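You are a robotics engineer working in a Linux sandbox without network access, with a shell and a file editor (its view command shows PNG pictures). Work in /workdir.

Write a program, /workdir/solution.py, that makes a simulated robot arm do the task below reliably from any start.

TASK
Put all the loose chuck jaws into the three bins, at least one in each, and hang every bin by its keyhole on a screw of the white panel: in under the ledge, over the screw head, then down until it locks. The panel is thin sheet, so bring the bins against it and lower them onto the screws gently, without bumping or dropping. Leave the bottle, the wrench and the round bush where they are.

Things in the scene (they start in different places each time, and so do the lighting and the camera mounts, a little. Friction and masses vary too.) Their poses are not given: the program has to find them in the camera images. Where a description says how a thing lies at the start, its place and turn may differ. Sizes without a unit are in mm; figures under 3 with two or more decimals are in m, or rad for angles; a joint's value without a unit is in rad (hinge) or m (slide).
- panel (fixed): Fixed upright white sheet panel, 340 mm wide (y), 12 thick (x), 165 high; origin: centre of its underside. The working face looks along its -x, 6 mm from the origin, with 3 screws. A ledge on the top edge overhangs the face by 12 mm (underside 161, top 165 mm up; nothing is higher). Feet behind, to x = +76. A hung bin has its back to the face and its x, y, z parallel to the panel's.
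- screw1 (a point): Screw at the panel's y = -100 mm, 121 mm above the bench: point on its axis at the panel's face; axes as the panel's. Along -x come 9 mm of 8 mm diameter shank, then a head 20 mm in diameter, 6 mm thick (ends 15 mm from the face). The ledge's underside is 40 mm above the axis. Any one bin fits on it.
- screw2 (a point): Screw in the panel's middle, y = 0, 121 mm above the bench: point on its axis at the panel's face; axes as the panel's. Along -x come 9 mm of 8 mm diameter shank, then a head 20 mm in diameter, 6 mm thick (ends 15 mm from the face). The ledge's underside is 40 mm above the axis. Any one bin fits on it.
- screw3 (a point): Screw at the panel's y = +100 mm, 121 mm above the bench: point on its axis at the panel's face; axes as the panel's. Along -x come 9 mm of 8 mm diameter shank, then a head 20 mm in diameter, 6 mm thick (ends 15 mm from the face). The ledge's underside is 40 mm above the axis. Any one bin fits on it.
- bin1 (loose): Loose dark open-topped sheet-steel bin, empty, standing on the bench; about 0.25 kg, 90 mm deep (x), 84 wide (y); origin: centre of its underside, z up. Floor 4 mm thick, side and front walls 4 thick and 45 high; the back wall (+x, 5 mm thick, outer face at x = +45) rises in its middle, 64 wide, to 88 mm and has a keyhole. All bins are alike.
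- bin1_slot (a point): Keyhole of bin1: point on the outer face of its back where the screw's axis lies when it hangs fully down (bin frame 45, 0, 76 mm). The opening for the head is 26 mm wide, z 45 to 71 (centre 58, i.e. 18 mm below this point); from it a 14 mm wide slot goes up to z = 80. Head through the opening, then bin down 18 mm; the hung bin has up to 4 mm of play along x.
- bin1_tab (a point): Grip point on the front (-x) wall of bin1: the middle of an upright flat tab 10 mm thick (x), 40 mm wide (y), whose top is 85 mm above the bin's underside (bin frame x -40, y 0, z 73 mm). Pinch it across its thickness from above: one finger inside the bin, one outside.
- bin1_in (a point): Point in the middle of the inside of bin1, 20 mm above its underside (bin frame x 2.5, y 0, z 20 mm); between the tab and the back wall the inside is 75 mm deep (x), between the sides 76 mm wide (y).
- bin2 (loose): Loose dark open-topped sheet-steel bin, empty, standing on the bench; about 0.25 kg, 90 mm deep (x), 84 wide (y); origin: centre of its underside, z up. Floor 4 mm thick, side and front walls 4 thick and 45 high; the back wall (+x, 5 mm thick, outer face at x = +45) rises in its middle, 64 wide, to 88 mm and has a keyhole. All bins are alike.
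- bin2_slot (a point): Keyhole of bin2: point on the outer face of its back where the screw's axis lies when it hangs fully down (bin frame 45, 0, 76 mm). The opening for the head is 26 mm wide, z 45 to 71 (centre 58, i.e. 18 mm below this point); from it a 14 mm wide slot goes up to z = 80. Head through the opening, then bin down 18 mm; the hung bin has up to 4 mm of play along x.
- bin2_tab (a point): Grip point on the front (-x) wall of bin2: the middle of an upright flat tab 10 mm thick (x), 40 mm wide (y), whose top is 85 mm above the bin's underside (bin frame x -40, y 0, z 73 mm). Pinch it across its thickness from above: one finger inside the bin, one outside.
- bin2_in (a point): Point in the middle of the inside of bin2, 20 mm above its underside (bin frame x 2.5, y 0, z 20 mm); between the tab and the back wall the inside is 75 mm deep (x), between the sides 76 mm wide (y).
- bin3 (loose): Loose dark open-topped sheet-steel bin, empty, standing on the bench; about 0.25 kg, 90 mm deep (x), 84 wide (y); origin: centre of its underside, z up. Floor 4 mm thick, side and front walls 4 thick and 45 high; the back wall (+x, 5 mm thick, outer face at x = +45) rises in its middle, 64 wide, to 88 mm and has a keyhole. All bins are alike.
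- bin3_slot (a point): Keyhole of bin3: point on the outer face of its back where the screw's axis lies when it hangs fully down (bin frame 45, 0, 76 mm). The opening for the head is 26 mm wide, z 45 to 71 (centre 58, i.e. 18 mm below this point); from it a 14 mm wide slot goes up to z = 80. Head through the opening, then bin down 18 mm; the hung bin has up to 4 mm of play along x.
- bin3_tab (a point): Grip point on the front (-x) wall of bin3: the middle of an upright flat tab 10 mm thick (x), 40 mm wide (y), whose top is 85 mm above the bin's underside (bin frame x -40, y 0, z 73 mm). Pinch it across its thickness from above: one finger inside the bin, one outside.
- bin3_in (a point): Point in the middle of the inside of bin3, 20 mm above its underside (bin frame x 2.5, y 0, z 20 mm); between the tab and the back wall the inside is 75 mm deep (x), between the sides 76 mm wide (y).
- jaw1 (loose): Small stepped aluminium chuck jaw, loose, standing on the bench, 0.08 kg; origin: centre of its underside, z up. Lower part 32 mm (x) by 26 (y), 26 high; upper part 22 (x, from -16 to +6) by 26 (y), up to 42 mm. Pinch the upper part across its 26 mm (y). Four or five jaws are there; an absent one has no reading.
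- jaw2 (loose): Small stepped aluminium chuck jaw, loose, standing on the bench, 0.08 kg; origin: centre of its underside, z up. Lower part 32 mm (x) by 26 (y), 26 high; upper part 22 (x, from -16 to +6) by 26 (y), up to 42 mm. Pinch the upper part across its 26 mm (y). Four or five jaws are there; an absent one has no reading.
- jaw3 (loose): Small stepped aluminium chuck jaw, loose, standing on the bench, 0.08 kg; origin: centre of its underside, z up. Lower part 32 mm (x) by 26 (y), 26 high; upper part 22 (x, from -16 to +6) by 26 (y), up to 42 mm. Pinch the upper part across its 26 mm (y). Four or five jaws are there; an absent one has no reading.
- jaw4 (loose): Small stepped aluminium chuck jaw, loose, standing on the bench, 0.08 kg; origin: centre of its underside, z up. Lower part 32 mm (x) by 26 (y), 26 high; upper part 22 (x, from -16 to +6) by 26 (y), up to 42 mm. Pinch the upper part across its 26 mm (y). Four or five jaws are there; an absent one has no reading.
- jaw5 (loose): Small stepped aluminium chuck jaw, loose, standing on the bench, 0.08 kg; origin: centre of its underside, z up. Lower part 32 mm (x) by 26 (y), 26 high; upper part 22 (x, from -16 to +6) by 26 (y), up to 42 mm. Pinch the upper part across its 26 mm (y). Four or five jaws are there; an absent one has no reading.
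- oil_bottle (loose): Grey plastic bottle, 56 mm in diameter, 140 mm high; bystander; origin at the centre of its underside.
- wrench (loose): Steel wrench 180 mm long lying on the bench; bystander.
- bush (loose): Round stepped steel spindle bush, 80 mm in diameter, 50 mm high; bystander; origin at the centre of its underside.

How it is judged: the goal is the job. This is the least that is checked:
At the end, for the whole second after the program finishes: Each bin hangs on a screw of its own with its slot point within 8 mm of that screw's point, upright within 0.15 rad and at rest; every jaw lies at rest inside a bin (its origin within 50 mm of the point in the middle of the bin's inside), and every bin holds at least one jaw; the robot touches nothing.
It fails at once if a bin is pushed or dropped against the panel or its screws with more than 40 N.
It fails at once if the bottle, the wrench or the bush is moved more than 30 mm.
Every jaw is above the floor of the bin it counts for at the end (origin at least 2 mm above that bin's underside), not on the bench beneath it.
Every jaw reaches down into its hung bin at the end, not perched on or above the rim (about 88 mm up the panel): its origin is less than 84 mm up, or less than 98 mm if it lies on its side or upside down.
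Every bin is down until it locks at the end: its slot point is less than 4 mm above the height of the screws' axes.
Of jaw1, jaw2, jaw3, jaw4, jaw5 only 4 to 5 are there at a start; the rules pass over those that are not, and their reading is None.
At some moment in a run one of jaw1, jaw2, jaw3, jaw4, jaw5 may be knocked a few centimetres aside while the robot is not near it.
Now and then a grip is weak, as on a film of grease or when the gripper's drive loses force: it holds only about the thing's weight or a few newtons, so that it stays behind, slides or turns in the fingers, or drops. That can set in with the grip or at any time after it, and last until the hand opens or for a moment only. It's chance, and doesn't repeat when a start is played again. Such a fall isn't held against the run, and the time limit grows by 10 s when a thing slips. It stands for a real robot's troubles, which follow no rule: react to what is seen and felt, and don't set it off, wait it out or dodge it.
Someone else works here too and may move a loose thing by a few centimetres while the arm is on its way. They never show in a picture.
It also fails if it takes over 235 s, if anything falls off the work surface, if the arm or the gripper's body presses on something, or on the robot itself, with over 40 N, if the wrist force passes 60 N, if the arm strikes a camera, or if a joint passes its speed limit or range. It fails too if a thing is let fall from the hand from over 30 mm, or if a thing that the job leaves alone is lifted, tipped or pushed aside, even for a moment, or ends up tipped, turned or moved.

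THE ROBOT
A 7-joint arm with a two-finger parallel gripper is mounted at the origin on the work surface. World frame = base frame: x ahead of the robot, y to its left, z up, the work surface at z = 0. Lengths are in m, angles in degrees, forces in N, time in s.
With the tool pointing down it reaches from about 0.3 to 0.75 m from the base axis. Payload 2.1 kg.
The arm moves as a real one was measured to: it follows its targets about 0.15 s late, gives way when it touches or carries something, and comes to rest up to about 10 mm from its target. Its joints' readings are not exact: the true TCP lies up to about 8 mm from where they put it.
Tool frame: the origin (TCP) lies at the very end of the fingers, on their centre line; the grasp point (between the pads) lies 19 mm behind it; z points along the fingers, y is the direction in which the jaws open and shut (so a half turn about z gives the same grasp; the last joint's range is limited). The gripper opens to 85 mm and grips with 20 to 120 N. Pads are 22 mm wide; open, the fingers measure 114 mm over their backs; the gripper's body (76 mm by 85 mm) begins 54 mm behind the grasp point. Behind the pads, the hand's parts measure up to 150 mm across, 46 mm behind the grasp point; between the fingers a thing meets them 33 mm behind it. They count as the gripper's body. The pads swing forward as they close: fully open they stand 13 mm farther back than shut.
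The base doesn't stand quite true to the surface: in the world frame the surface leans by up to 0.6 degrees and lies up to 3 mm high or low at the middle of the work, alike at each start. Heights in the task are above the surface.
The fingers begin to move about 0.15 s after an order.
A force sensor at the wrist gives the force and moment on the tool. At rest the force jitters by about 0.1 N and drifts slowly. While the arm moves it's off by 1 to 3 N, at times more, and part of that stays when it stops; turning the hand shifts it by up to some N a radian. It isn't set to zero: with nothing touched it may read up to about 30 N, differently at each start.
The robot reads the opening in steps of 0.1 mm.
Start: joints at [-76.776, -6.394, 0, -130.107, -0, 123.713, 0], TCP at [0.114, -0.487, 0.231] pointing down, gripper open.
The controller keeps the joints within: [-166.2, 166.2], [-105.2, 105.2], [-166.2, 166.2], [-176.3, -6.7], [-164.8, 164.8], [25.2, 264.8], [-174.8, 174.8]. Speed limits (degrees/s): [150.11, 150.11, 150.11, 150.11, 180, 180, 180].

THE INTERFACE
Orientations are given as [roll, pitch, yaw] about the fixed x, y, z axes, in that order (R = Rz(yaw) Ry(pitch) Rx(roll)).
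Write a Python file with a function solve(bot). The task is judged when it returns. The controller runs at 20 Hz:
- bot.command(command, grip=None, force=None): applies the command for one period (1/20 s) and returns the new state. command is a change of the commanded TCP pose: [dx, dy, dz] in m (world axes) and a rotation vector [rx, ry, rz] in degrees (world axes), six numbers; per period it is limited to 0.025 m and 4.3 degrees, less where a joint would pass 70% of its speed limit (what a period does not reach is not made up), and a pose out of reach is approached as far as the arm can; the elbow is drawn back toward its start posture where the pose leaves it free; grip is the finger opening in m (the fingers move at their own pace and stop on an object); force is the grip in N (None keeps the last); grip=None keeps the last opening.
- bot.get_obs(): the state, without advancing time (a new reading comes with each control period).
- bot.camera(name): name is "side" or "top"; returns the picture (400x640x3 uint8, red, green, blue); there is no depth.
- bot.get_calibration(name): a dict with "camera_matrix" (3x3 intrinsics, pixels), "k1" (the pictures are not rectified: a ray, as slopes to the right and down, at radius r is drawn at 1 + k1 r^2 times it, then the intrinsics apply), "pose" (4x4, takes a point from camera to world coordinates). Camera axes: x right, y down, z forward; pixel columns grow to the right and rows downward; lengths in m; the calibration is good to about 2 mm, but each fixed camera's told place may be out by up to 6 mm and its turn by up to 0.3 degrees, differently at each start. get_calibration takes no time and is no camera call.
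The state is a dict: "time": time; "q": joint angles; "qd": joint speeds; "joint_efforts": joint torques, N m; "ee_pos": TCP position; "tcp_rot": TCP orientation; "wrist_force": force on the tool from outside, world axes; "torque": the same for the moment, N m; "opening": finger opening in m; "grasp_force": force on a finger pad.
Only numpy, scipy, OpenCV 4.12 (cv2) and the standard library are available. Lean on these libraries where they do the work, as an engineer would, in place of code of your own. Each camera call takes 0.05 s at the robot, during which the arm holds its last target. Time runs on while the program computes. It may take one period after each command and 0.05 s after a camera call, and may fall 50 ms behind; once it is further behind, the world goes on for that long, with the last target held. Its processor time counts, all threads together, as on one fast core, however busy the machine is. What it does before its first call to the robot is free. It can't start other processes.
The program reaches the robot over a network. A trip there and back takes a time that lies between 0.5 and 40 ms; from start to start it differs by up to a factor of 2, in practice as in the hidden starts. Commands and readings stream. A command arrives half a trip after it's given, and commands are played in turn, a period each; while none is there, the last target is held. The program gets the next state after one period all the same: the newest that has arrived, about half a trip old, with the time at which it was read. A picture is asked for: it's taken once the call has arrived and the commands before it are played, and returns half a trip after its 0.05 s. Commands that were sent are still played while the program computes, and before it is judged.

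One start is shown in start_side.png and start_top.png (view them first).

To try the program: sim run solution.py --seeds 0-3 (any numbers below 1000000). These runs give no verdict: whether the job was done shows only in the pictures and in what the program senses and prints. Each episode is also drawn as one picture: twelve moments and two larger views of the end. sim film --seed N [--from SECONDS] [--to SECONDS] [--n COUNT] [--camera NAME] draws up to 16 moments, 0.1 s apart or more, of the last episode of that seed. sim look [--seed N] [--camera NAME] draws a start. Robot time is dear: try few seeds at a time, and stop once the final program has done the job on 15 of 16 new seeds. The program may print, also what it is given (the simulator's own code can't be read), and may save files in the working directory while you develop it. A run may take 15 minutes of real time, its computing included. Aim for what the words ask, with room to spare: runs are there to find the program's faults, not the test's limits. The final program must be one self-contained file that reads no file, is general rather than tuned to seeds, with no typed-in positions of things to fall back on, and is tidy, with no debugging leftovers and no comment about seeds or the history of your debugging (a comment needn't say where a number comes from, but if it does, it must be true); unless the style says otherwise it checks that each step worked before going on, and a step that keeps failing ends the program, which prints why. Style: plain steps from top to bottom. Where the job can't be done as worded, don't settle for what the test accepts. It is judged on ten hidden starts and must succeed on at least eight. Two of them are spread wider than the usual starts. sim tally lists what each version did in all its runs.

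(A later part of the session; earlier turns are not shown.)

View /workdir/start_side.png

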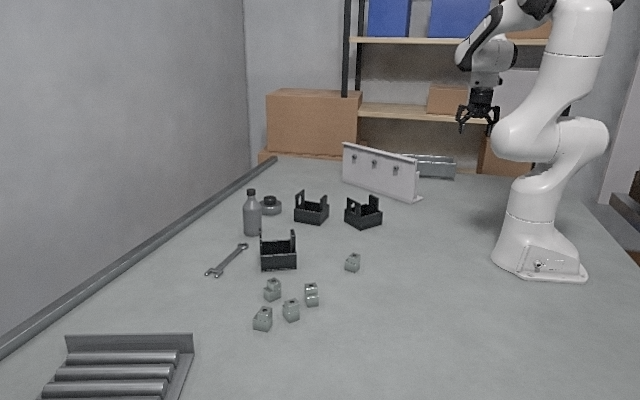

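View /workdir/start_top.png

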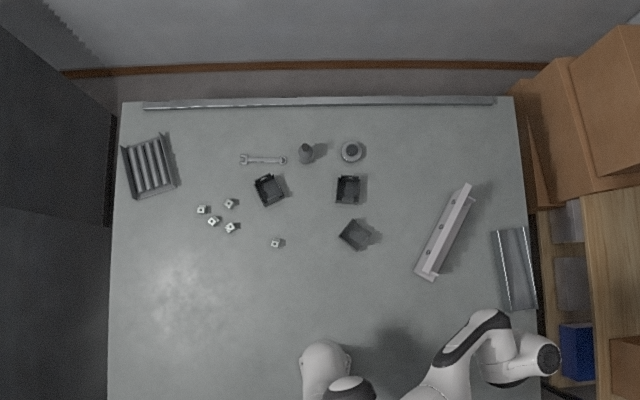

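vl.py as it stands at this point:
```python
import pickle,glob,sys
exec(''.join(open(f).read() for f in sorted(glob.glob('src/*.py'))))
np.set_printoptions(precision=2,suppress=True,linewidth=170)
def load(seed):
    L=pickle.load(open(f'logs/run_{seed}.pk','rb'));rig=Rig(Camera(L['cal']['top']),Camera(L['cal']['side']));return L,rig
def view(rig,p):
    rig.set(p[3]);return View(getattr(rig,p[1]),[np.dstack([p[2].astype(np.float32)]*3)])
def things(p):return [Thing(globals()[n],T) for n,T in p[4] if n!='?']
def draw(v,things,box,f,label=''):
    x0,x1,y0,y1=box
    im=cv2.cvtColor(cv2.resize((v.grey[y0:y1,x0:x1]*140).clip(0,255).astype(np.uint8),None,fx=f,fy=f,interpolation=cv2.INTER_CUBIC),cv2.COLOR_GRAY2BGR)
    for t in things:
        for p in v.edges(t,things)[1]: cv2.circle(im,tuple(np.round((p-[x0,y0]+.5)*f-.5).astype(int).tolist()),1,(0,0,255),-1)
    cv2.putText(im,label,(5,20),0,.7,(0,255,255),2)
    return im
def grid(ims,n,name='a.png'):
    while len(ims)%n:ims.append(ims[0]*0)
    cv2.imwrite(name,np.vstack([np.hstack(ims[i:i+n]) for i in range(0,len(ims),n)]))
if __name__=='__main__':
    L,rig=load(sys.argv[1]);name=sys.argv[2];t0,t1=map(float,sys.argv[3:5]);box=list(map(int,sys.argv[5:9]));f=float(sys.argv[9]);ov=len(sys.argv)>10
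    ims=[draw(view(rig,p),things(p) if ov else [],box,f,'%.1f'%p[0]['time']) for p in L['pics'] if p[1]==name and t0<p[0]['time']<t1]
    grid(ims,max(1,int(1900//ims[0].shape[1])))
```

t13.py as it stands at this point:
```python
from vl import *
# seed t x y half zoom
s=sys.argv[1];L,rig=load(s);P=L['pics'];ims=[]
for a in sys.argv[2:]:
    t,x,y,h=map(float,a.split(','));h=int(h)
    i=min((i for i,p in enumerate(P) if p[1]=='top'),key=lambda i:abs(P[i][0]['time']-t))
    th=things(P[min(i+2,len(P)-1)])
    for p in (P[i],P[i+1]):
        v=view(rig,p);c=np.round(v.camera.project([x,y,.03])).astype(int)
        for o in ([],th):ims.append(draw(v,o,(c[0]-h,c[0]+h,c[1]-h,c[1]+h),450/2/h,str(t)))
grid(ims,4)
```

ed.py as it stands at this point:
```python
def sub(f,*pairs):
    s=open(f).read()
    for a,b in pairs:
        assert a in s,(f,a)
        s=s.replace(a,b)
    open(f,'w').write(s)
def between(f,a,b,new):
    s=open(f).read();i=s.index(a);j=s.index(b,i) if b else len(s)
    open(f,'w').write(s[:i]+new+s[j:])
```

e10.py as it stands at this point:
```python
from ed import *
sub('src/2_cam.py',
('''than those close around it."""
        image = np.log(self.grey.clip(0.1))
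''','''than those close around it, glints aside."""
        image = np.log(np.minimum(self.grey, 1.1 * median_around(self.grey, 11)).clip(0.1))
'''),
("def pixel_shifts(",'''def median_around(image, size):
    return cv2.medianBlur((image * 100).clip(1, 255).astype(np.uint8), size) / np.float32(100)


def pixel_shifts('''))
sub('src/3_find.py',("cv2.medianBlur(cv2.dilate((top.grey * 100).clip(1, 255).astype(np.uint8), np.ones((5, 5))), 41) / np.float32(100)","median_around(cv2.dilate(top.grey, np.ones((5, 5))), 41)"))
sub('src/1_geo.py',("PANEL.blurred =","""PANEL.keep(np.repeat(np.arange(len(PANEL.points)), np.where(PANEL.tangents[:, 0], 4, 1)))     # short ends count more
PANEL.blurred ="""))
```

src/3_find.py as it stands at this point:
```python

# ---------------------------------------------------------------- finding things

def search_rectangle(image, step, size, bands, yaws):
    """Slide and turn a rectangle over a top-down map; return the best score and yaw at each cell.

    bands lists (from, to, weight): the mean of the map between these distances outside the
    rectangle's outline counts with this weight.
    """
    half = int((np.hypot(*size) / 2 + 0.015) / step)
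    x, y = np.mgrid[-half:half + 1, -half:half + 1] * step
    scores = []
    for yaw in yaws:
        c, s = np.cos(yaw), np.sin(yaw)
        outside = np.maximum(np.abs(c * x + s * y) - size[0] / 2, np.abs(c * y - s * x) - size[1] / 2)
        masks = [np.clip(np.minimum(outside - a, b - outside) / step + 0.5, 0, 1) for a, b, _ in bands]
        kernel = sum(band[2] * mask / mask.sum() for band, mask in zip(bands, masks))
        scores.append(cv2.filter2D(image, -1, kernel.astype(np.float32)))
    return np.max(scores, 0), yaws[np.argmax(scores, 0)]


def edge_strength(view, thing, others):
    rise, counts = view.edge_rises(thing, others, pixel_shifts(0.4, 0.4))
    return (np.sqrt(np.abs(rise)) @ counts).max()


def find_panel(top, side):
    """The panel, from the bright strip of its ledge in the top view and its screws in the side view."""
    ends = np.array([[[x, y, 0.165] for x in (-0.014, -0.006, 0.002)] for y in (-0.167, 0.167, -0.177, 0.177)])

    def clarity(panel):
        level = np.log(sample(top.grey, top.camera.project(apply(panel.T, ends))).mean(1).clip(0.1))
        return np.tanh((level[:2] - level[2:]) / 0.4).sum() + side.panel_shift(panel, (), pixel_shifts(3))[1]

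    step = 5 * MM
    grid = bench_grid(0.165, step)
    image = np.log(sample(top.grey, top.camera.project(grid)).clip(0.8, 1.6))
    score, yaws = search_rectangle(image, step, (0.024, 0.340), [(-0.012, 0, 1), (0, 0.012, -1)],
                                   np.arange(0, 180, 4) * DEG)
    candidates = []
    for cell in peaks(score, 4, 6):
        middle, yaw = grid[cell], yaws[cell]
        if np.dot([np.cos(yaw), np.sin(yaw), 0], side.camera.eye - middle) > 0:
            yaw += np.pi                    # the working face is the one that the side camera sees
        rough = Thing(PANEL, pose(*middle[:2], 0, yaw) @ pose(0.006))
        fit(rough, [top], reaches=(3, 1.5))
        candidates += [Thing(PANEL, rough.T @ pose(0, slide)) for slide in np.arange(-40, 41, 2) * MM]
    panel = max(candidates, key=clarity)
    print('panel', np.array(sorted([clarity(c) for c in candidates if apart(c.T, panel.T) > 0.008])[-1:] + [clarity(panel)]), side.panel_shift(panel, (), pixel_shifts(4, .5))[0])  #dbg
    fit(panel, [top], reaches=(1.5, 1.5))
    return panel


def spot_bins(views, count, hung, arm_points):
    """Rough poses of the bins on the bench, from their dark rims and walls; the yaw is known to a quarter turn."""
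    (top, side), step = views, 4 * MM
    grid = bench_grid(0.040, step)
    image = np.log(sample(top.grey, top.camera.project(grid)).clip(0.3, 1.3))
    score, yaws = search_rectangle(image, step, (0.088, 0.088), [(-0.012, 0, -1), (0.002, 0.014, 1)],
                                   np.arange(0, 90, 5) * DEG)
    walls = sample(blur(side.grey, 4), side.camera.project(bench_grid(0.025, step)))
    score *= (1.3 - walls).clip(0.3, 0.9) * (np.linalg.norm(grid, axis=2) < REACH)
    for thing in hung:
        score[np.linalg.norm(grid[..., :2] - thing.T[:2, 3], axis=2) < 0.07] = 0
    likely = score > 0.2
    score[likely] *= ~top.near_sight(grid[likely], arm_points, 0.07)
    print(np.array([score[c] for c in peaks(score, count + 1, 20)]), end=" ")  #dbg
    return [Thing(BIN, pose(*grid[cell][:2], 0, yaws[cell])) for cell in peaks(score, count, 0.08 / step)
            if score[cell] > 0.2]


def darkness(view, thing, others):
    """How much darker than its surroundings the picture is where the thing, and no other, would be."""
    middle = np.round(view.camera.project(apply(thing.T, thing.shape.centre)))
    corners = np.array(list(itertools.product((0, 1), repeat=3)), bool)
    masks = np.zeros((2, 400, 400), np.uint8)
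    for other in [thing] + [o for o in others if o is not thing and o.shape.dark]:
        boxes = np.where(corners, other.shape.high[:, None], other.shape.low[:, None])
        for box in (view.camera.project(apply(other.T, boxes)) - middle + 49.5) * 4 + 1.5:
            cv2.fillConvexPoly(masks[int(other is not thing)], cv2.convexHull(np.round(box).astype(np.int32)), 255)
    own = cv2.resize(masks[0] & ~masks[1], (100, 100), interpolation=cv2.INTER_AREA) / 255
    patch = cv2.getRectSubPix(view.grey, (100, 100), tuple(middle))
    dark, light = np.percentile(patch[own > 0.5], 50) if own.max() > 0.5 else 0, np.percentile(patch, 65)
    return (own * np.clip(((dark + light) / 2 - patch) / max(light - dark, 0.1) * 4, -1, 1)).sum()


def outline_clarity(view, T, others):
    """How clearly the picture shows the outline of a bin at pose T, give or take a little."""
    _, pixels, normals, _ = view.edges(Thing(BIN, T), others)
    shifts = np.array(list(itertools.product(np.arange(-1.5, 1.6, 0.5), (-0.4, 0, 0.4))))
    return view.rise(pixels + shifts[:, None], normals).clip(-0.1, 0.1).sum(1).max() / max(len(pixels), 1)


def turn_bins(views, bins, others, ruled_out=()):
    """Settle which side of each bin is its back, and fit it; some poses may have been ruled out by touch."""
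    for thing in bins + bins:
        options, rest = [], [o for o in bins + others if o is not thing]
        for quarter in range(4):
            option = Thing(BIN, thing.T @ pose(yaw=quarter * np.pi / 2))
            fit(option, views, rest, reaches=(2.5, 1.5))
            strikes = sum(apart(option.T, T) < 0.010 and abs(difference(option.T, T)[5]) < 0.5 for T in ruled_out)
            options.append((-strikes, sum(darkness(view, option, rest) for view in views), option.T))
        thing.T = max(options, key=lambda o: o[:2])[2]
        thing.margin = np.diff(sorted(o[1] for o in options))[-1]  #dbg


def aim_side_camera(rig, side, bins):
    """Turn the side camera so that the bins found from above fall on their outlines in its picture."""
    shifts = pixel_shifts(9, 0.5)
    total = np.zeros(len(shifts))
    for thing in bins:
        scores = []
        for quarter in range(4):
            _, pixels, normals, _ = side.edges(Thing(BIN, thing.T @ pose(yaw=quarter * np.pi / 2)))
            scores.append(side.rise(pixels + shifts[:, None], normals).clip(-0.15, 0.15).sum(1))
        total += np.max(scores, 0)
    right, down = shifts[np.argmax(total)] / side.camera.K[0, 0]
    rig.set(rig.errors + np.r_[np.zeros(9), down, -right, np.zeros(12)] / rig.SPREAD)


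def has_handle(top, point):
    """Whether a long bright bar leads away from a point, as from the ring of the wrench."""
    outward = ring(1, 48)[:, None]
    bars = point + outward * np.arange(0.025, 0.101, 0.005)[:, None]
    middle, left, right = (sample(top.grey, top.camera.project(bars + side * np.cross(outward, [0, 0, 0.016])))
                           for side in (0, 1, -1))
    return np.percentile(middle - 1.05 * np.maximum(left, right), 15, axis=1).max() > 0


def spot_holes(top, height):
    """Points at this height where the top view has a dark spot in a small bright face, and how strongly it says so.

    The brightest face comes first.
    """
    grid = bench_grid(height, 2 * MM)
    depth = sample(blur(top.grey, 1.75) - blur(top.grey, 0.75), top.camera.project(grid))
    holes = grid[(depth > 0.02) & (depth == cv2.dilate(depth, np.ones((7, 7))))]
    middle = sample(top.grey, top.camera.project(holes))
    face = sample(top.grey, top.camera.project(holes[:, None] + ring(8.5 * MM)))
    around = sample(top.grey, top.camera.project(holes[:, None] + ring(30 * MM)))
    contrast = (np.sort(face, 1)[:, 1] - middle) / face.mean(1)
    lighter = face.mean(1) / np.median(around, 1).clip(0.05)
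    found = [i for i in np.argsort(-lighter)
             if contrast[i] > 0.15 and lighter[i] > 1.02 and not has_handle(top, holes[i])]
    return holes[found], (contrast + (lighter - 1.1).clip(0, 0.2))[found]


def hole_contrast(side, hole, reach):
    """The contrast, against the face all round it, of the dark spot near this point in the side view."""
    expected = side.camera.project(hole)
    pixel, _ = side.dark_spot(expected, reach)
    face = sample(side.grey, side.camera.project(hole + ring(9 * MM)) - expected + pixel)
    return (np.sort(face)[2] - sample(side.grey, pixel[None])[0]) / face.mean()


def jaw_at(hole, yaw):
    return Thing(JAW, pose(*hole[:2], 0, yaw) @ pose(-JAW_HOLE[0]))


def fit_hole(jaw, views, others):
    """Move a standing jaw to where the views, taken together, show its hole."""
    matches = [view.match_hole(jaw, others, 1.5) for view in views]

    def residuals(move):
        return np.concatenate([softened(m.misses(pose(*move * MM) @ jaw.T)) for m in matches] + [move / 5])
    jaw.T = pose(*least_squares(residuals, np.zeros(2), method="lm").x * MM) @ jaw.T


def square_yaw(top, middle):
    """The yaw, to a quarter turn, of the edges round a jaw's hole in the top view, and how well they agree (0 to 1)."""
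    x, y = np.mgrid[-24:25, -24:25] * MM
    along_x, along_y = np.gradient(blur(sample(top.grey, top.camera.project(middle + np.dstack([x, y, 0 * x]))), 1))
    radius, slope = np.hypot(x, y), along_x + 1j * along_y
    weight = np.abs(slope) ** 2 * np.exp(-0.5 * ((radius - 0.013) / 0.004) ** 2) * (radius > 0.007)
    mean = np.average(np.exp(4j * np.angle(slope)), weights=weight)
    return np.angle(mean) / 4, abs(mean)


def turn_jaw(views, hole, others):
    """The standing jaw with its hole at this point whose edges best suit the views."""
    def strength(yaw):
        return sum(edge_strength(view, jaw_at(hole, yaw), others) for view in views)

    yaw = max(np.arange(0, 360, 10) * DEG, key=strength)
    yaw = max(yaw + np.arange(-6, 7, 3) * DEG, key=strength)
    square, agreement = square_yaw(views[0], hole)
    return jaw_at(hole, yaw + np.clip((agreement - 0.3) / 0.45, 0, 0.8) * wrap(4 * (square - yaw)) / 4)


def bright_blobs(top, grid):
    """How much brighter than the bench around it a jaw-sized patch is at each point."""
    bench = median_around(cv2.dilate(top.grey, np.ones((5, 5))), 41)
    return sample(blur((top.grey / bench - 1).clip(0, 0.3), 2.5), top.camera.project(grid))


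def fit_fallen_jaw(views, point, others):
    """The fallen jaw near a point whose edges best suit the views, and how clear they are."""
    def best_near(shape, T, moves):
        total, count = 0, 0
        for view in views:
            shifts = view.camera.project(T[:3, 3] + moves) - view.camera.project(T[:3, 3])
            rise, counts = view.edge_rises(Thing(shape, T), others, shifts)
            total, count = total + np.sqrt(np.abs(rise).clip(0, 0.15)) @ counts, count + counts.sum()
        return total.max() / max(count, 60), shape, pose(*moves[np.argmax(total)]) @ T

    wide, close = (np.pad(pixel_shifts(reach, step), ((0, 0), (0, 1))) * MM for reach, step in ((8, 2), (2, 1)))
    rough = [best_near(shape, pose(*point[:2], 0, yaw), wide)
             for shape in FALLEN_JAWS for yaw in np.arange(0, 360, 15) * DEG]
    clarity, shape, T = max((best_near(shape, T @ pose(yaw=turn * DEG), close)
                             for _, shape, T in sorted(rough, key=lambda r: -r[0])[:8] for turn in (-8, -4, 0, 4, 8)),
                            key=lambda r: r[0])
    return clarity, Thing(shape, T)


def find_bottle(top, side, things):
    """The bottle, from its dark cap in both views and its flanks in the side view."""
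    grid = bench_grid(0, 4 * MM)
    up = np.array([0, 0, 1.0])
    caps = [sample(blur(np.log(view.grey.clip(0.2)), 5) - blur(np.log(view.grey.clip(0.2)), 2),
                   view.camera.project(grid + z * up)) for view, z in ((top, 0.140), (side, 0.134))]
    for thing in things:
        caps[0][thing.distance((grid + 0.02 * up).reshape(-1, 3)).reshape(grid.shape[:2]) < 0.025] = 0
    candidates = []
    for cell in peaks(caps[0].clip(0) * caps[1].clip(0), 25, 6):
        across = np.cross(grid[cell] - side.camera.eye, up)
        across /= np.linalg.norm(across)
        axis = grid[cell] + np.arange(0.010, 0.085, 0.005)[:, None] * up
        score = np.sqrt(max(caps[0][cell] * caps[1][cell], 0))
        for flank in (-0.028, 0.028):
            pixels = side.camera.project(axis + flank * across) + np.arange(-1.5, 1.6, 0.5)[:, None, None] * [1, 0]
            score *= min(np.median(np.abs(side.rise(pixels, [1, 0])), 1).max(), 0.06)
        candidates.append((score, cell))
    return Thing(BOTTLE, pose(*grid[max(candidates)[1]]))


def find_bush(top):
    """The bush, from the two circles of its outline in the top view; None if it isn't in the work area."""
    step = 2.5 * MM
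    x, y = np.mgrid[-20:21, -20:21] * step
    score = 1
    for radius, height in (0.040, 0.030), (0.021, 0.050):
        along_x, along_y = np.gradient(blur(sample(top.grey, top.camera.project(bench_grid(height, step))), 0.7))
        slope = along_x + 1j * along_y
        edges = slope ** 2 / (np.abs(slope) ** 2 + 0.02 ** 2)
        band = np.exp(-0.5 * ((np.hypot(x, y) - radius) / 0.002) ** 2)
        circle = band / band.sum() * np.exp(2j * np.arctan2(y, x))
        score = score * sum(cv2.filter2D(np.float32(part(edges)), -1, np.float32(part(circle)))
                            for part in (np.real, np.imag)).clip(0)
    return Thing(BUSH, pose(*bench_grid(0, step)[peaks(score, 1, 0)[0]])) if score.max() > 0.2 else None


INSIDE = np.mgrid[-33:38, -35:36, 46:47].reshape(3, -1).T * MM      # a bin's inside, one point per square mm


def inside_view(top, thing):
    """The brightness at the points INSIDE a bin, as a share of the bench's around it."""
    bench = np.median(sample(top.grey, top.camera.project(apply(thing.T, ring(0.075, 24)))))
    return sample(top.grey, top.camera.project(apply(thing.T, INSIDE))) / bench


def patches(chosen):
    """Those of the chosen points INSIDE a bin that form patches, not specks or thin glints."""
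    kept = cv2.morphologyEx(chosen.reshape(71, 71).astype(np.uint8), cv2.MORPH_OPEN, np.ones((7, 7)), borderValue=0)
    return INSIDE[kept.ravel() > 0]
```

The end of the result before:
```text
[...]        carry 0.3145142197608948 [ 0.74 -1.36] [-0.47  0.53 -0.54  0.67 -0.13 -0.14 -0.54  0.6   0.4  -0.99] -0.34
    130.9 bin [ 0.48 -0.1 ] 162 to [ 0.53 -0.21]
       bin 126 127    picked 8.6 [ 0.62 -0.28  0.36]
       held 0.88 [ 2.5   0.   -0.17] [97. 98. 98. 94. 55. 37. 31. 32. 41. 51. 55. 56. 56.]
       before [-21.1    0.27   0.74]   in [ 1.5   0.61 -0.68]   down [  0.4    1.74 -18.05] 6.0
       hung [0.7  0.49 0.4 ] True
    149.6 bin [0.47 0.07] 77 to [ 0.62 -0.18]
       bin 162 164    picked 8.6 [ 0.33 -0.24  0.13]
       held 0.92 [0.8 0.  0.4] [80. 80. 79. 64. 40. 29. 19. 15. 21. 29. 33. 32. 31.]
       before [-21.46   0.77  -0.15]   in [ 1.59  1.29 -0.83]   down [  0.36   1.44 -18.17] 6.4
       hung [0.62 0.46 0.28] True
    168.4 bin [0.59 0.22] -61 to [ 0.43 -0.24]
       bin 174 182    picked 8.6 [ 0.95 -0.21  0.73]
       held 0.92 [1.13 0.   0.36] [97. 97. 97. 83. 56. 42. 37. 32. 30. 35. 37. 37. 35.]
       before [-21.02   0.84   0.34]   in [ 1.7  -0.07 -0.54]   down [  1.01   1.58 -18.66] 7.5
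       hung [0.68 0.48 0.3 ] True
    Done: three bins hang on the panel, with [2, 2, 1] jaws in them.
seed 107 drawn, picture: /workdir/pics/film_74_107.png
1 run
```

```bash
cd /workdir; export OMP_NUM_THREADS=1; cat > t25.py <<'E'
from vl import *
import io,contextlib
for s in sys.argv[1:]:
    L,rig=load(s);P=L['pics']
    for i,p in enumerate(P):
        if p[1]=='top' and p[4] and i+2<len(P):
            sc=Scene.__new__(Scene);sc.views=top,side=view(rig,p),view(rig,P[i+1]);th=things(P[i+2])
            arm=Arm.__new__(Arm);arm.state=p[0];arm.rig=rig;arm.held=None;arm.spread=30;sc.arm=arm
            sc.bins=[t for t in th if t.shape is BIN and t.T[2,3]<.02];sc.hung=[t for t in th if t.shape is BIN and t.T[2,3]>.02];sc.panel=[t for t in th if t.shape is PANEL][0];sc.bottle=[t for t in th if t.shape is BOTTLE][0];sc.bush=find_bush(top);sc.empty_places=[]
            spots,c=spot_holes(top,JAW_HOLE[2]);ok=sc.in_the_open(spots,.06)
            jaws=[apply(t.T,JAW_HOLE) for t in th if t.shape is JAW]
            others = sc.bins + sc.hung + sc.left_alone() + arm.as_things(arm.tcp)
            for h,a in zip(spots[ok],c[ok]):
                if any(np.linalg.norm(h-j)<.04 for j in jaws):continue
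                h=top.camera.at_height(top.dark_spot(top.camera.project(h), 1)[0], JAW_HOLE[2])[0]
                b=hole_contrast(side,h,2);hid=side.hidden(h + ring(10 * MM), others).any()
                if a+max(b,.33*hid)>.45:print(s,round(p[0]['time']),h[:2],round(a,2),round(b,2),hid,'in panel',apply(np.linalg.inv(sc.panel.T),h)[:2],'px',top.camera.project(h))
E
echo 105 107 21 22 23 51 20 0 3 5 6 7 8 9 | xargs -P4 -n4 python t25.py
```

```text
8 88 [ 0.35 -0.08] 0.93 0.28 False in panel [-0.23 -0.19] px [340.36 262.09]
8 104 [ 0.35 -0.08] 0.94 0.3 False in panel [-0.23 -0.19] px [340.37 262.1 ]
8 114 [ 0.35 -0.08] 0.93 0.29 False in panel [-0.23 -0.19] px [340.37 262.09]
8 125 [ 0.35 -0.08] 0.93 0.3 False in panel [-0.23 -0.19] px [340.37 262.09]
9 61 [ 0.45 -0.33] 0.16 0.01 True in panel [ 0.07 -0.08] px [412.39 232.86]
0 37 [ 0.53 -0.49] 0.22 0.02 True in panel [0.04 0.18] px [452.93 210.78]
0 67 [ 0.53 -0.49] 0.25 -0.0 True in panel [0.04 0.18] px [452.97 210.79]
0 99 [ 0.53 -0.49] 0.23 -0.0 True in panel [0.04 0.18] px [452.97 210.82]
105 113 [0.69 0.11] 0.24 0.05 True in panel [-0.56 -0.08] px [298.5  167.38]
```

```bash
cd /workdir; export OMP_NUM_THREADS=1; cat > t26.py <<'E'
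from vl import *
def hv(top, point,offs=(0,)):
    outward = ring(1, 48)[:, None]
    best=-9
    for o in offs:
        bars = point + outward * np.arange(0.025, 0.101, 0.005)[:, None]+o*np.cross(outward,[0,0,1])
        middle, left, right = (sample(top.grey, top.camera.project(bars + side * np.cross(outward, [0, 0, 0.016]))) for side in (0, 1, -1))
        best=max(best,np.percentile(middle/np.maximum(left, right), 15, axis=1).max())
    return best
import builtins
hh=has_handle
L,rig=load('105');P=L['pics']
globals()['has_handle']=lambda *a:False
import vl;vl.has_handle=lambda *a:False
for i,p in enumerate(P):
    if p[1]=='top':
        top=view(rig,p);spots,c=spot_holes(top,JAW_HOLE[2])
        print(round(p[0]['time']),[np.r_[h[:2],a,hv(top,h),hv(top,h,(-.005,0,.005))] for h,a in zip(spots,c) if h[0]>.66 and 0<h[1]<.35])
E
python t26.py; python t13.py 105 113,.69,.15,40 132,.69,.15,40
```

View /workdir/a.png

```text
0 [array([0.72, 0.12, 0.35, 1.45, 1.52]), array([0.77, 0.24, 0.22, 1.11, 1.43]), array([0.74, 0.25, 0.25, 1.35, 1.37]), array([0.74, 0.22, 0.2 , 1.1 , 1.36])]
23 [array([0.76, 0.25, 0.38, 1.47, 1.47]), array([0.71, 0.11, 0.43, 1.51, 1.51]), array([0.76, 0.23, 0.22, 1.01, 1.46]), array([0.71, 0.13, 0.26, 1.24, 1.43]), array([0.73, 0.22, 0.18, 1.25, 1.32]), array([0.73, 0.21, 0.19, 1.03, 1.21]), array([0.74, 0.24, 0.27, 1.25, 1.26])]
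39 [array([0.76, 0.25, 0.39, 1.49, 1.49]), array([0.71, 0.11, 0.42, 1.52, 1.52]), array([0.76, 0.23, 0.22, 1.01, 1.47]), array([0.71, 0.13, 0.24, 1.26, 1.44]), array([0.73, 0.22, 0.19, 1.26, 1.31]), array([0.74, 0.24, 0.28, 1.25, 1.27]), array([0.73, 0.21, 0.21, 1.04, 1.23]), array([0.69, 0.11, 0.25, 1.2 , 1.45])]
54 [array([0.76, 0.25, 0.34, 1.47, 1.47]), array([0.71, 0.11, 0.38, 1.5 , 1.5 ]), array([0.76, 0.23, 0.29, 1.14, 1.48]), array([0.71, 0.13, 0.27, 1.35, 1.43]), array([0.74, 0.17, 0.22, 0.99, 1.17]), array([0.74, 0.24, 0.32, 1.31, 1.34]), array([0.73, 0.22, 0.21, 1.32, 1.36]), array([0.71, 0.1 , 0.22, 1.49, 1.49]), array([0.73, 0.21, 0.18, 1.12, 1.2 ]), array([0.69, 0.11, 0.25, 1.1 , 1.48])]
69 [array([0.71, 0.11, 0.37, 1.5 , 1.5 ]), array([0.76, 0.25, 0.29, 1.48, 1.48]), array([0.76, 0.23, 0.29, 1.12, 1.47]), array([0.74, 0.17, 0.2 , 0.99, 1.16]), array([0.74, 0.24, 0.27, 1.29, 1.37]), array([0.73, 0.22, 0.2 , 1.31, 1.38]), array([0.7 , 0.13, 0.25, 1.12, 1.47]), array([0.71, 0.1 , 0.19, 1.51, 1.51]), array([0.73, 0.21, 0.19, 1.16, 1.18]), array([0.69, 0.11, 0.25, 1.05, 1.5 ])]
78 [array([0.71, 0.11, 0.37, 1.5 , 1.5 ]), array([0.76, 0.23, 0.28, 1.11, 1.48]), array([0.71, 0.13, 0.28, 1.36, 1.43]), array([0.74, 0.17, 0.21, 0.99, 1.18]), array([0.74, 0.24, 0.3 , 1.3 , 1.35]), array([0.71, 0.1 , 0.21, 1.49, 1.49]), array([0.73, 0.22, 0.21, 1.31, 1.35]), array([0.73, 0.21, 0.2 , 1.13, 1.2 ]), array([0.69, 0.11, 0.28, 1.1 , 1.48])]
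94 [array([0.71, 0.11, 0.41, 1.41, 1.53]), array([0.76, 0.23, 0.25, 1.12, 1.47]), array([0.74, 0.24, 0.27, 1.32, 1.35]), array([0.73, 0.22, 0.15, 1.25, 1.39]), array([0.73, 0.21, 0.16, 1.18, 1.19]), array([0.69, 0.11, 0.24, 1.13, 1.49])]
113 [array([0.71, 0.11, 0.36, 1.51, 1.51]), array([0.76, 0.23, 0.29, 1.11, 1.48]), array([0.71, 0.13, 0.3 , 1.33, 1.44]), array([0.74, 0.17, 0.21, 0.99, 1.17]), array([0.74, 0.24, 0.29, 1.31, 1.32]), array([0.71, 0.1 , 0.18, 1.51, 1.51]), array([0.73, 0.22, 0.2 , 1.31, 1.34]), array([0.73, 0.21, 0.21, 1.09, 1.15]), array([0.69, 0.11, 0.24, 1.03, 1.47])]
132 [array([0.71, 0.11, 0.37, 1.51, 1.51]), array([0.76, 0.23, 0.29, 1.13, 1.48]), array([0.71, 0.13, 0.32, 1.34, 1.44]), array([0.74, 0.17, 0.22, 0.99, 1.17]), array([0.74, 0.24, 0.32, 1.29, 1.33]), array([0.71, 0.16, 0.16, 1.13, 1.17]), array([0.71, 0.1 , 0.19, 1.49, 1.49]), array([0.73, 0.22, 0.23, 1.32, 1.34]), array([0.73, 0.21, 0.21, 1.1 , 1.16]), array([0.69, 0.11, 0.23, 1.02, 1.46])]
151 [array([0.71, 0.11, 0.36, 1.51, 1.51]), array([0.76, 0.23, 0.29, 1.12, 1.49]), array([0.71, 0.13, 0.3 , 1.34, 1.43]), array([0.74, 0.17, 0.22, 0.99, 1.17]), array([0.74, 0.24, 0.28, 1.29, 1.33]), array([0.71, 0.1 , 0.17, 1.48, 1.48]), array([0.73, 0.22, 0.21, 1.31, 1.35]), array([0.73, 0.21, 0.2 , 1.09, 1.16]), array([0.69, 0.11, 0.24, 1.03, 1.48])]
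```

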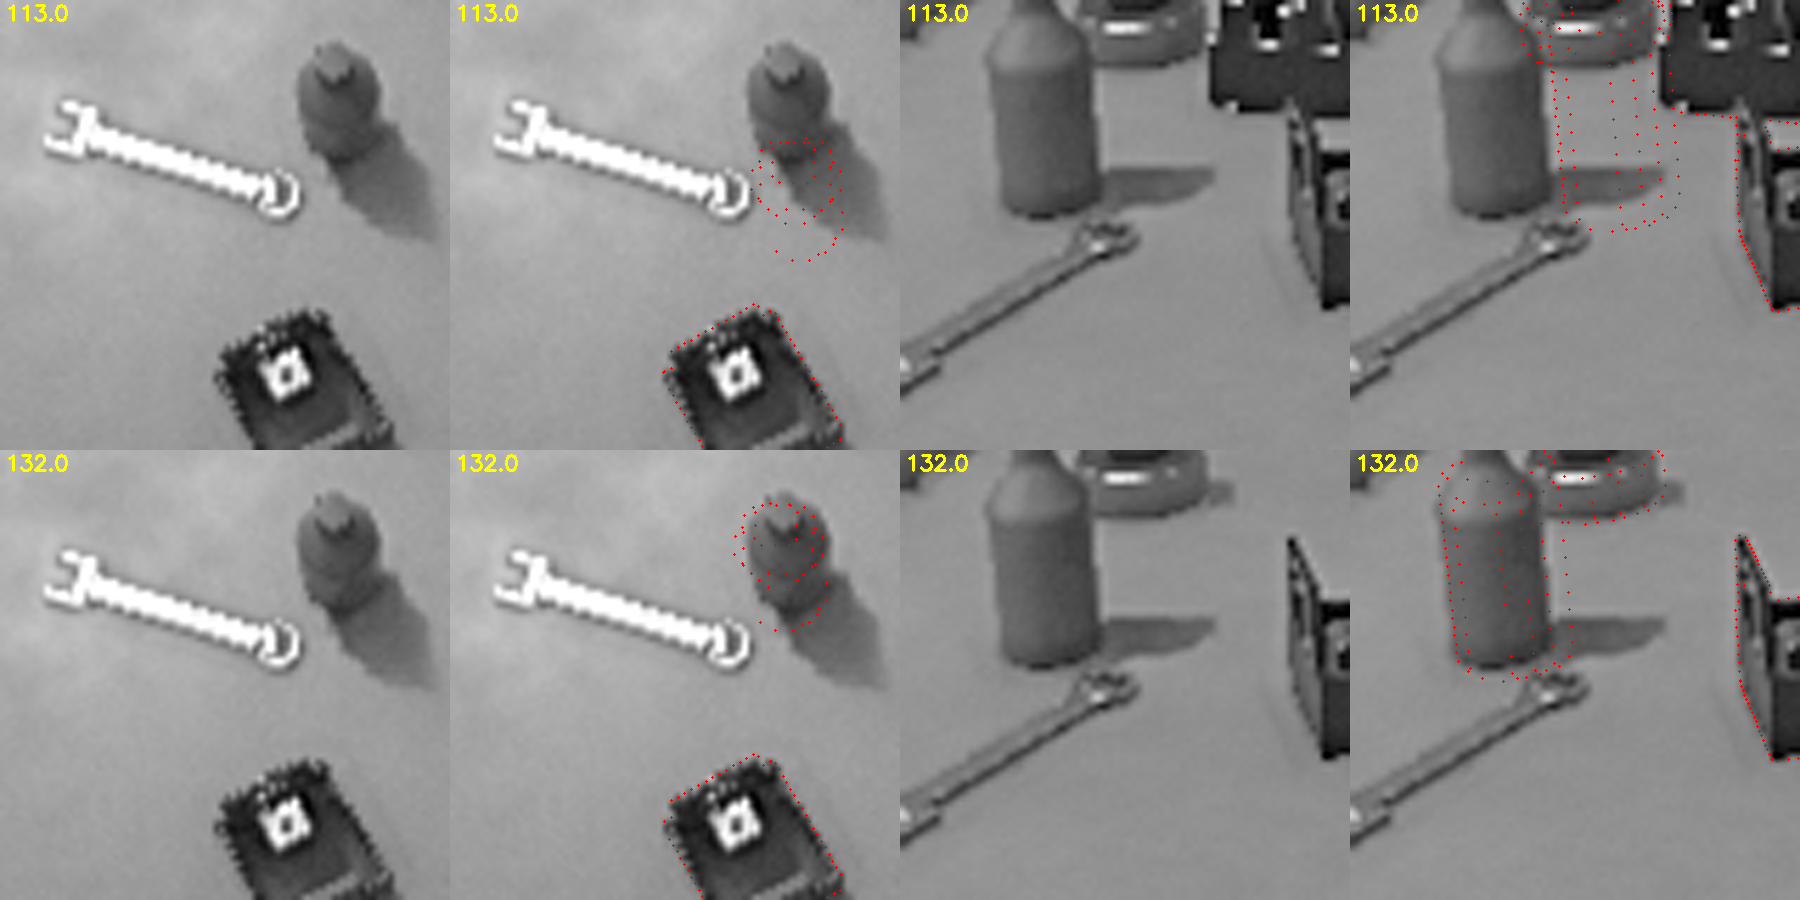

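```bash
cd /workdir; export OMP_NUM_THREADS=1; cp src/3_find.py /tmp/old3.py; cat > e13.py <<'E'
from ed import *
between('src/3_find.py',"def has_handle","def spot_holes",'''def has_handle(top, point):
    """Whether a long bright bar leads away from near a point, as from the ring of the wrench."""
    outward = np.tile(ring(1, 48), (3, 1))[:, None]
    across = np.cross(outward, [0, 0, 1])
    bars = point + outward * np.arange(0.025, 0.101, 0.005)[:, None]
    bars += across * np.repeat([-0.006, 0, 0.006], 48)[:, None, None]
    middle, left, right = (sample(top.grey, top.camera.project(bars + side * across)) for side in (0, 0.016, -0.016))
    return np.percentile(middle - 1.05 * np.maximum(left, right), 15, axis=1).max() > 0


''')
between('src/3_find.py',"def find_bottle","INSIDE = np",'''def roundness(top, radius, height, step):
    """At each point of the bench: how much of a circle round it, at this height, the top view shows (0 to 1)."""
    along_x, along_y = np.gradient(blur(sample(top.grey, top.camera.project(bench_grid(height, step))), 0.7))
    slope = along_x + 1j * along_y
    edges = slope ** 2 / (np.abs(slope) ** 2 + 0.02 ** 2)
    x, y = np.mgrid[-20:21, -20:21] * step
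    band = np.exp(-0.5 * ((np.hypot(x, y) - radius) / 0.002) ** 2)
    circle = band / band.sum() * np.exp(2j * np.arctan2(y, x))
    return sum(cv2.filter2D(np.float32(part(edges)), -1, np.float32(part(circle)))
               for part in (np.real, np.imag)).clip(0)


def find_bottle(top, side, things):
    """The bottle, from its round cap and shoulder in the top view and its dark cap and flanks in the side view."""
    step, up = 2.5 * MM, np.array([0, 0, 1.0])
    grid, image = bench_grid(0, step), np.log(side.grey.clip(0.2))
    cap = sample(blur(image, 5) - blur(image, 2), side.camera.project(grid + 0.132 * up)).clip(0.02, 0.3)
    score = np.sqrt(cap) * roundness(top, 0.012, 0.140, step) * (0.15 + roundness(top, 0.028, 0.095, step))
    candidates = []
    for cell in peaks(score, 25, 8):
        if any(thing.distance(grid[cell][None] + 0.02 * up)[0] < 0.022 for thing in things):
            continue
        across = np.cross(grid[cell] - side.camera.eye, up)
        across /= np.linalg.norm(across)
        axis = grid[cell] + np.arange(0.010, 0.085, 0.005)[:, None] * up
        flanks = 1
        for flank in (-0.028, 0.028):
            pixels = side.camera.project(axis + flank * across) + np.arange(-1.5, 1.6, 0.5)[:, None, None] * [1, 0]
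            flanks *= 0.01 + min(np.median(np.abs(side.rise(pixels, [1, 0])), 1).max(), 0.06)
        candidates.append((score[cell] * flanks, cell))
    side.margin = sorted(candidates)[-2][0] / max(candidates)[0]  #dbg
    return Thing(BOTTLE, pose(*grid[max(candidates)[1]]))


def find_bush(top):
    """The bush, from the two circles of its outline in the top view; None if it isn't in the work area."""
    step = 2.5 * MM
    score = roundness(top, 0.040, 0.030, step) * roundness(top, 0.021, 0.050, step)
    return Thing(BUSH, pose(*bench_grid(0, step)[peaks(score, 1, 0)[0]])) if score.max() > 0.2 else None


''')
E
python e13.py; cat > t27.py <<'E'
from vl import *
import io,contextlib,os,time
o=open('/tmp/old3.py').read();exec(o[o.index('def find_bottle'):o.index('def find_bush')].replace('find_bottle','old_bottle'))
for s in sys.argv[1:]:
    out=[]
    if s[0]=='d':
        d=pickle.load(open(f'data/seed{s[1:]}.pk','rb'));rig=Rig(Camera(d['ctop']),Camera(d['cside']))
        arm=Arm.__new__(Arm);arm.state=d['obs'];arm.rig=rig;arm.held=None;arm.spread=85
        Scene.picture=lambda self,name,count=2:View(getattr(rig,name),d[name])
        with contextlib.redirect_stdout(io.StringIO()):sc=Scene(None,arm)
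        m=sc.views[1].margin;th=sc.bins+[sc.panel];b=find_bottle(*sc.views,th)
        print(s,len(sc.jaws),sc.bottle.T[:2,3],round(m,2),round(sc.views[1].margin,2),round(1e3*apart(sc.bottle.T,b.T)),round(1e3*apart(old_bottle(*sc.views,th).T,b.T)))
    else:
        L,rig=load(s);P=L['pics'];ref=None
        for i,p in enumerate(P):
            if p[1]=='top' and p[4]:
                top,side=view(rig,p),view(rig,P[i+1]);th=[t for t in things(P[min(i+2,len(P)-1)]) if t.shape in (BIN,PANEL)]
                t0=time.time();b=find_bottle(top,side,th);dt=time.time()-t0;ref=ref or b
                out.append('%d/%.2f/%d'%(1e3*apart(b.T,ref.T),side.margin,1e3*apart(old_bottle(top,side,th).T,b.T)))
        print(s,round(dt,2),*out)
E
(echo 105 107 21 22 23 51 20 0 3 5 6 7 8 9; seq -f d%g 30 53; seq -f d%g 0 11) | xargs -P4 -n5 python t27.py
```

```text
d31 5 [0.77 0.05] 0.12 0.17 7 8
d32 5 [ 0.81 -0.01] 0.39 0.3 6 1
d33 5 [0.73 0.02] 0.12 0.19 2 6
d34 4 [0.78 0.06] 0.11 0.11 2 9
d35 4 [0.8  0.01] 0.09 0.1 4 6
6 0.37 0/0.08/4 0/0.10/4 2/0.09/3 2/0.07/3 2/0.05/3 2/0.06/3 2/0.06/3 2/0.06/3 2/0.12/3
7 0.38 0/0.18/11 0/0.11/11 2/0.13/12 0/0.15/11 0/0.13/11 2/0.07/9 0/0.09/11 0/0.07/11 2/0.08/9
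8 0.28 0/0.16/8 0/0.12/4 0/0.10/4 0/0.09/4 0/0.07/8 0/0.07/8 0/0.16/8 0/0.09/8 0/0.08/29 0/0.08/8 0/0.17/8 0/0.12/8
9 0.31 0/0.21/0 0/0.21/0 0/0.19/0 0/0.20/0 0/0.21/0 0/0.19/0 0/0.21/0
d30 4 [0.79 0.05] 0.36 0.31 7 4
51 0.36 0/0.11/0 0/0.17/0 2/0.16/2 2/0.14/2 2/0.15/2 2/0.14/2 2/0.17/2 2/0.18/2 2/0.17/2 2/0.08/2
20 0.38 0/0.16/16 0/0.12/16 0/0.18/12 0/0.15/16 0/0.17/16 0/0.14/16 0/0.16/16 0/0.14/16
0 0.42 0/0.07/1 0/0.05/1 0/0.07/1 3/0.08/3 3/0.08/3 3/0.08/3 3/0.08/3 3/0.05/3 3/0.09/3
3 0.32 0/0.26/5 0/0.26/5 0/0.24/5 0/0.26/5 2/0.05/6 3/0.04/3 2/0.07/6 3/0.05/1 2/0.09/6 2/0.08/6 3/0.09/3
5 0.38 0/0.22/2 0/0.16/2 2/0.16/4 2/0.16/4 0/0.15/2 0/0.17/2 0/0.17/2 0/0.24/2 2/0.23/2
105 0.37 0/0.45/66 0/0.40/66 2/0.47/66 2/0.41/66 2/0.45/66 2/0.38/66 2/0.48/66 2/0.26/11 2/0.29/11
107 0.33 0/0.11/5 0/0.08/5 0/0.08/5 0/0.09/5 0/0.07/2 0/0.06/2 0/0.06/2 0/0.03/2 0/0.09/2 0/0.10/2 0/0.11/2
21 0.35 0/0.08/9 0/0.15/9 2/0.16/7 0/0.17/9 2/0.08/11 0/0.06/7 0/0.23/9 3/0.18/12 0/0.18/9
22 0.34 0/0.15/7 0/0.18/7 0/0.17/7 0/0.14/7 0/0.20/7 0/0.13/7 2/0.16/7 2/0.15/7 2/0.13/7
23 0.37 0/0.25/6 0/0.13/6 0/0.15/6 3/0.13/9 0/0.14/6 0/0.13/6 0/0.08/6 0/0.10/6
d36 4 [0.74 0.02] 0.09 0.1 6 9
d37 5 [ 0.73 -0.02] 0.17 0.16 0 3
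d38 5 [0.81 0.05] 0.25 0.24 0 13
d39 5 [0.76 0.04] 0.11 0.1 5 16
d40 5 [ 0.77 -0.01] 0.14 0.18 8 3
d41 4 [0.78 0.07] 0.45 0.44 9 14
d42 5 [ 0.8  -0.01] 0.23 0.14 3 8
d43 5 [0.72 0.03] 0.15 0.23 6 2
d44 5 [0.79 0.05] 0.35 0.09 2 1
d45 4 [0.77 0.01] 0.12 0.1 4 3
d51 5 [0.81 0.03] 0.12 0.1 6 2
d52 4 [ 0.75 -0.02] 0.26 0.2 3 7
d53 4 [0.71 0.02] 0.39 0.52 6 7
d0 4 [0.8  0.03] 0.04 0.08 6 3
d1 5 [0.78 0.03] 0.14 0.12 6 6
d46 4 [0.78 0.04] 0.09 0.1 2 5
d47 4 [0.82 0.14] 0.25 0.09 2 7
d48 4 [0.8  0.02] 0.13 0.13 6 1
d49 4 [ 0.79 -0.01] 0.13 0.1 2 4
d50 4 [ 0.79 -0.  ] 0.17 0.16 3 13
d2 4 [0.75 0.02] 0.27 0.31 2 3
d3 5 [0.78 0.01] 0.18 0.18 4 6
d4 4 [0.75 0.04] 0.1 0.16 2 4
d5 4 [ 0.75 -0.01] 0.2 0.18 4 5
d6 4 [0.75 0.05] 0.09 0.1 4 4
d7 5 [0.73 0.06] 0.17 0.12 4 7
d8 5 [0.75 0.06] 0.17 0.11 4 5
d9 5 [0.8  0.03] 0.24 0.24 3 1
d10 4 [0.76 0.06] 0.05 0.06 2 2
d11 4 [0.78 0.06] 0.12 0.05 5 7
```

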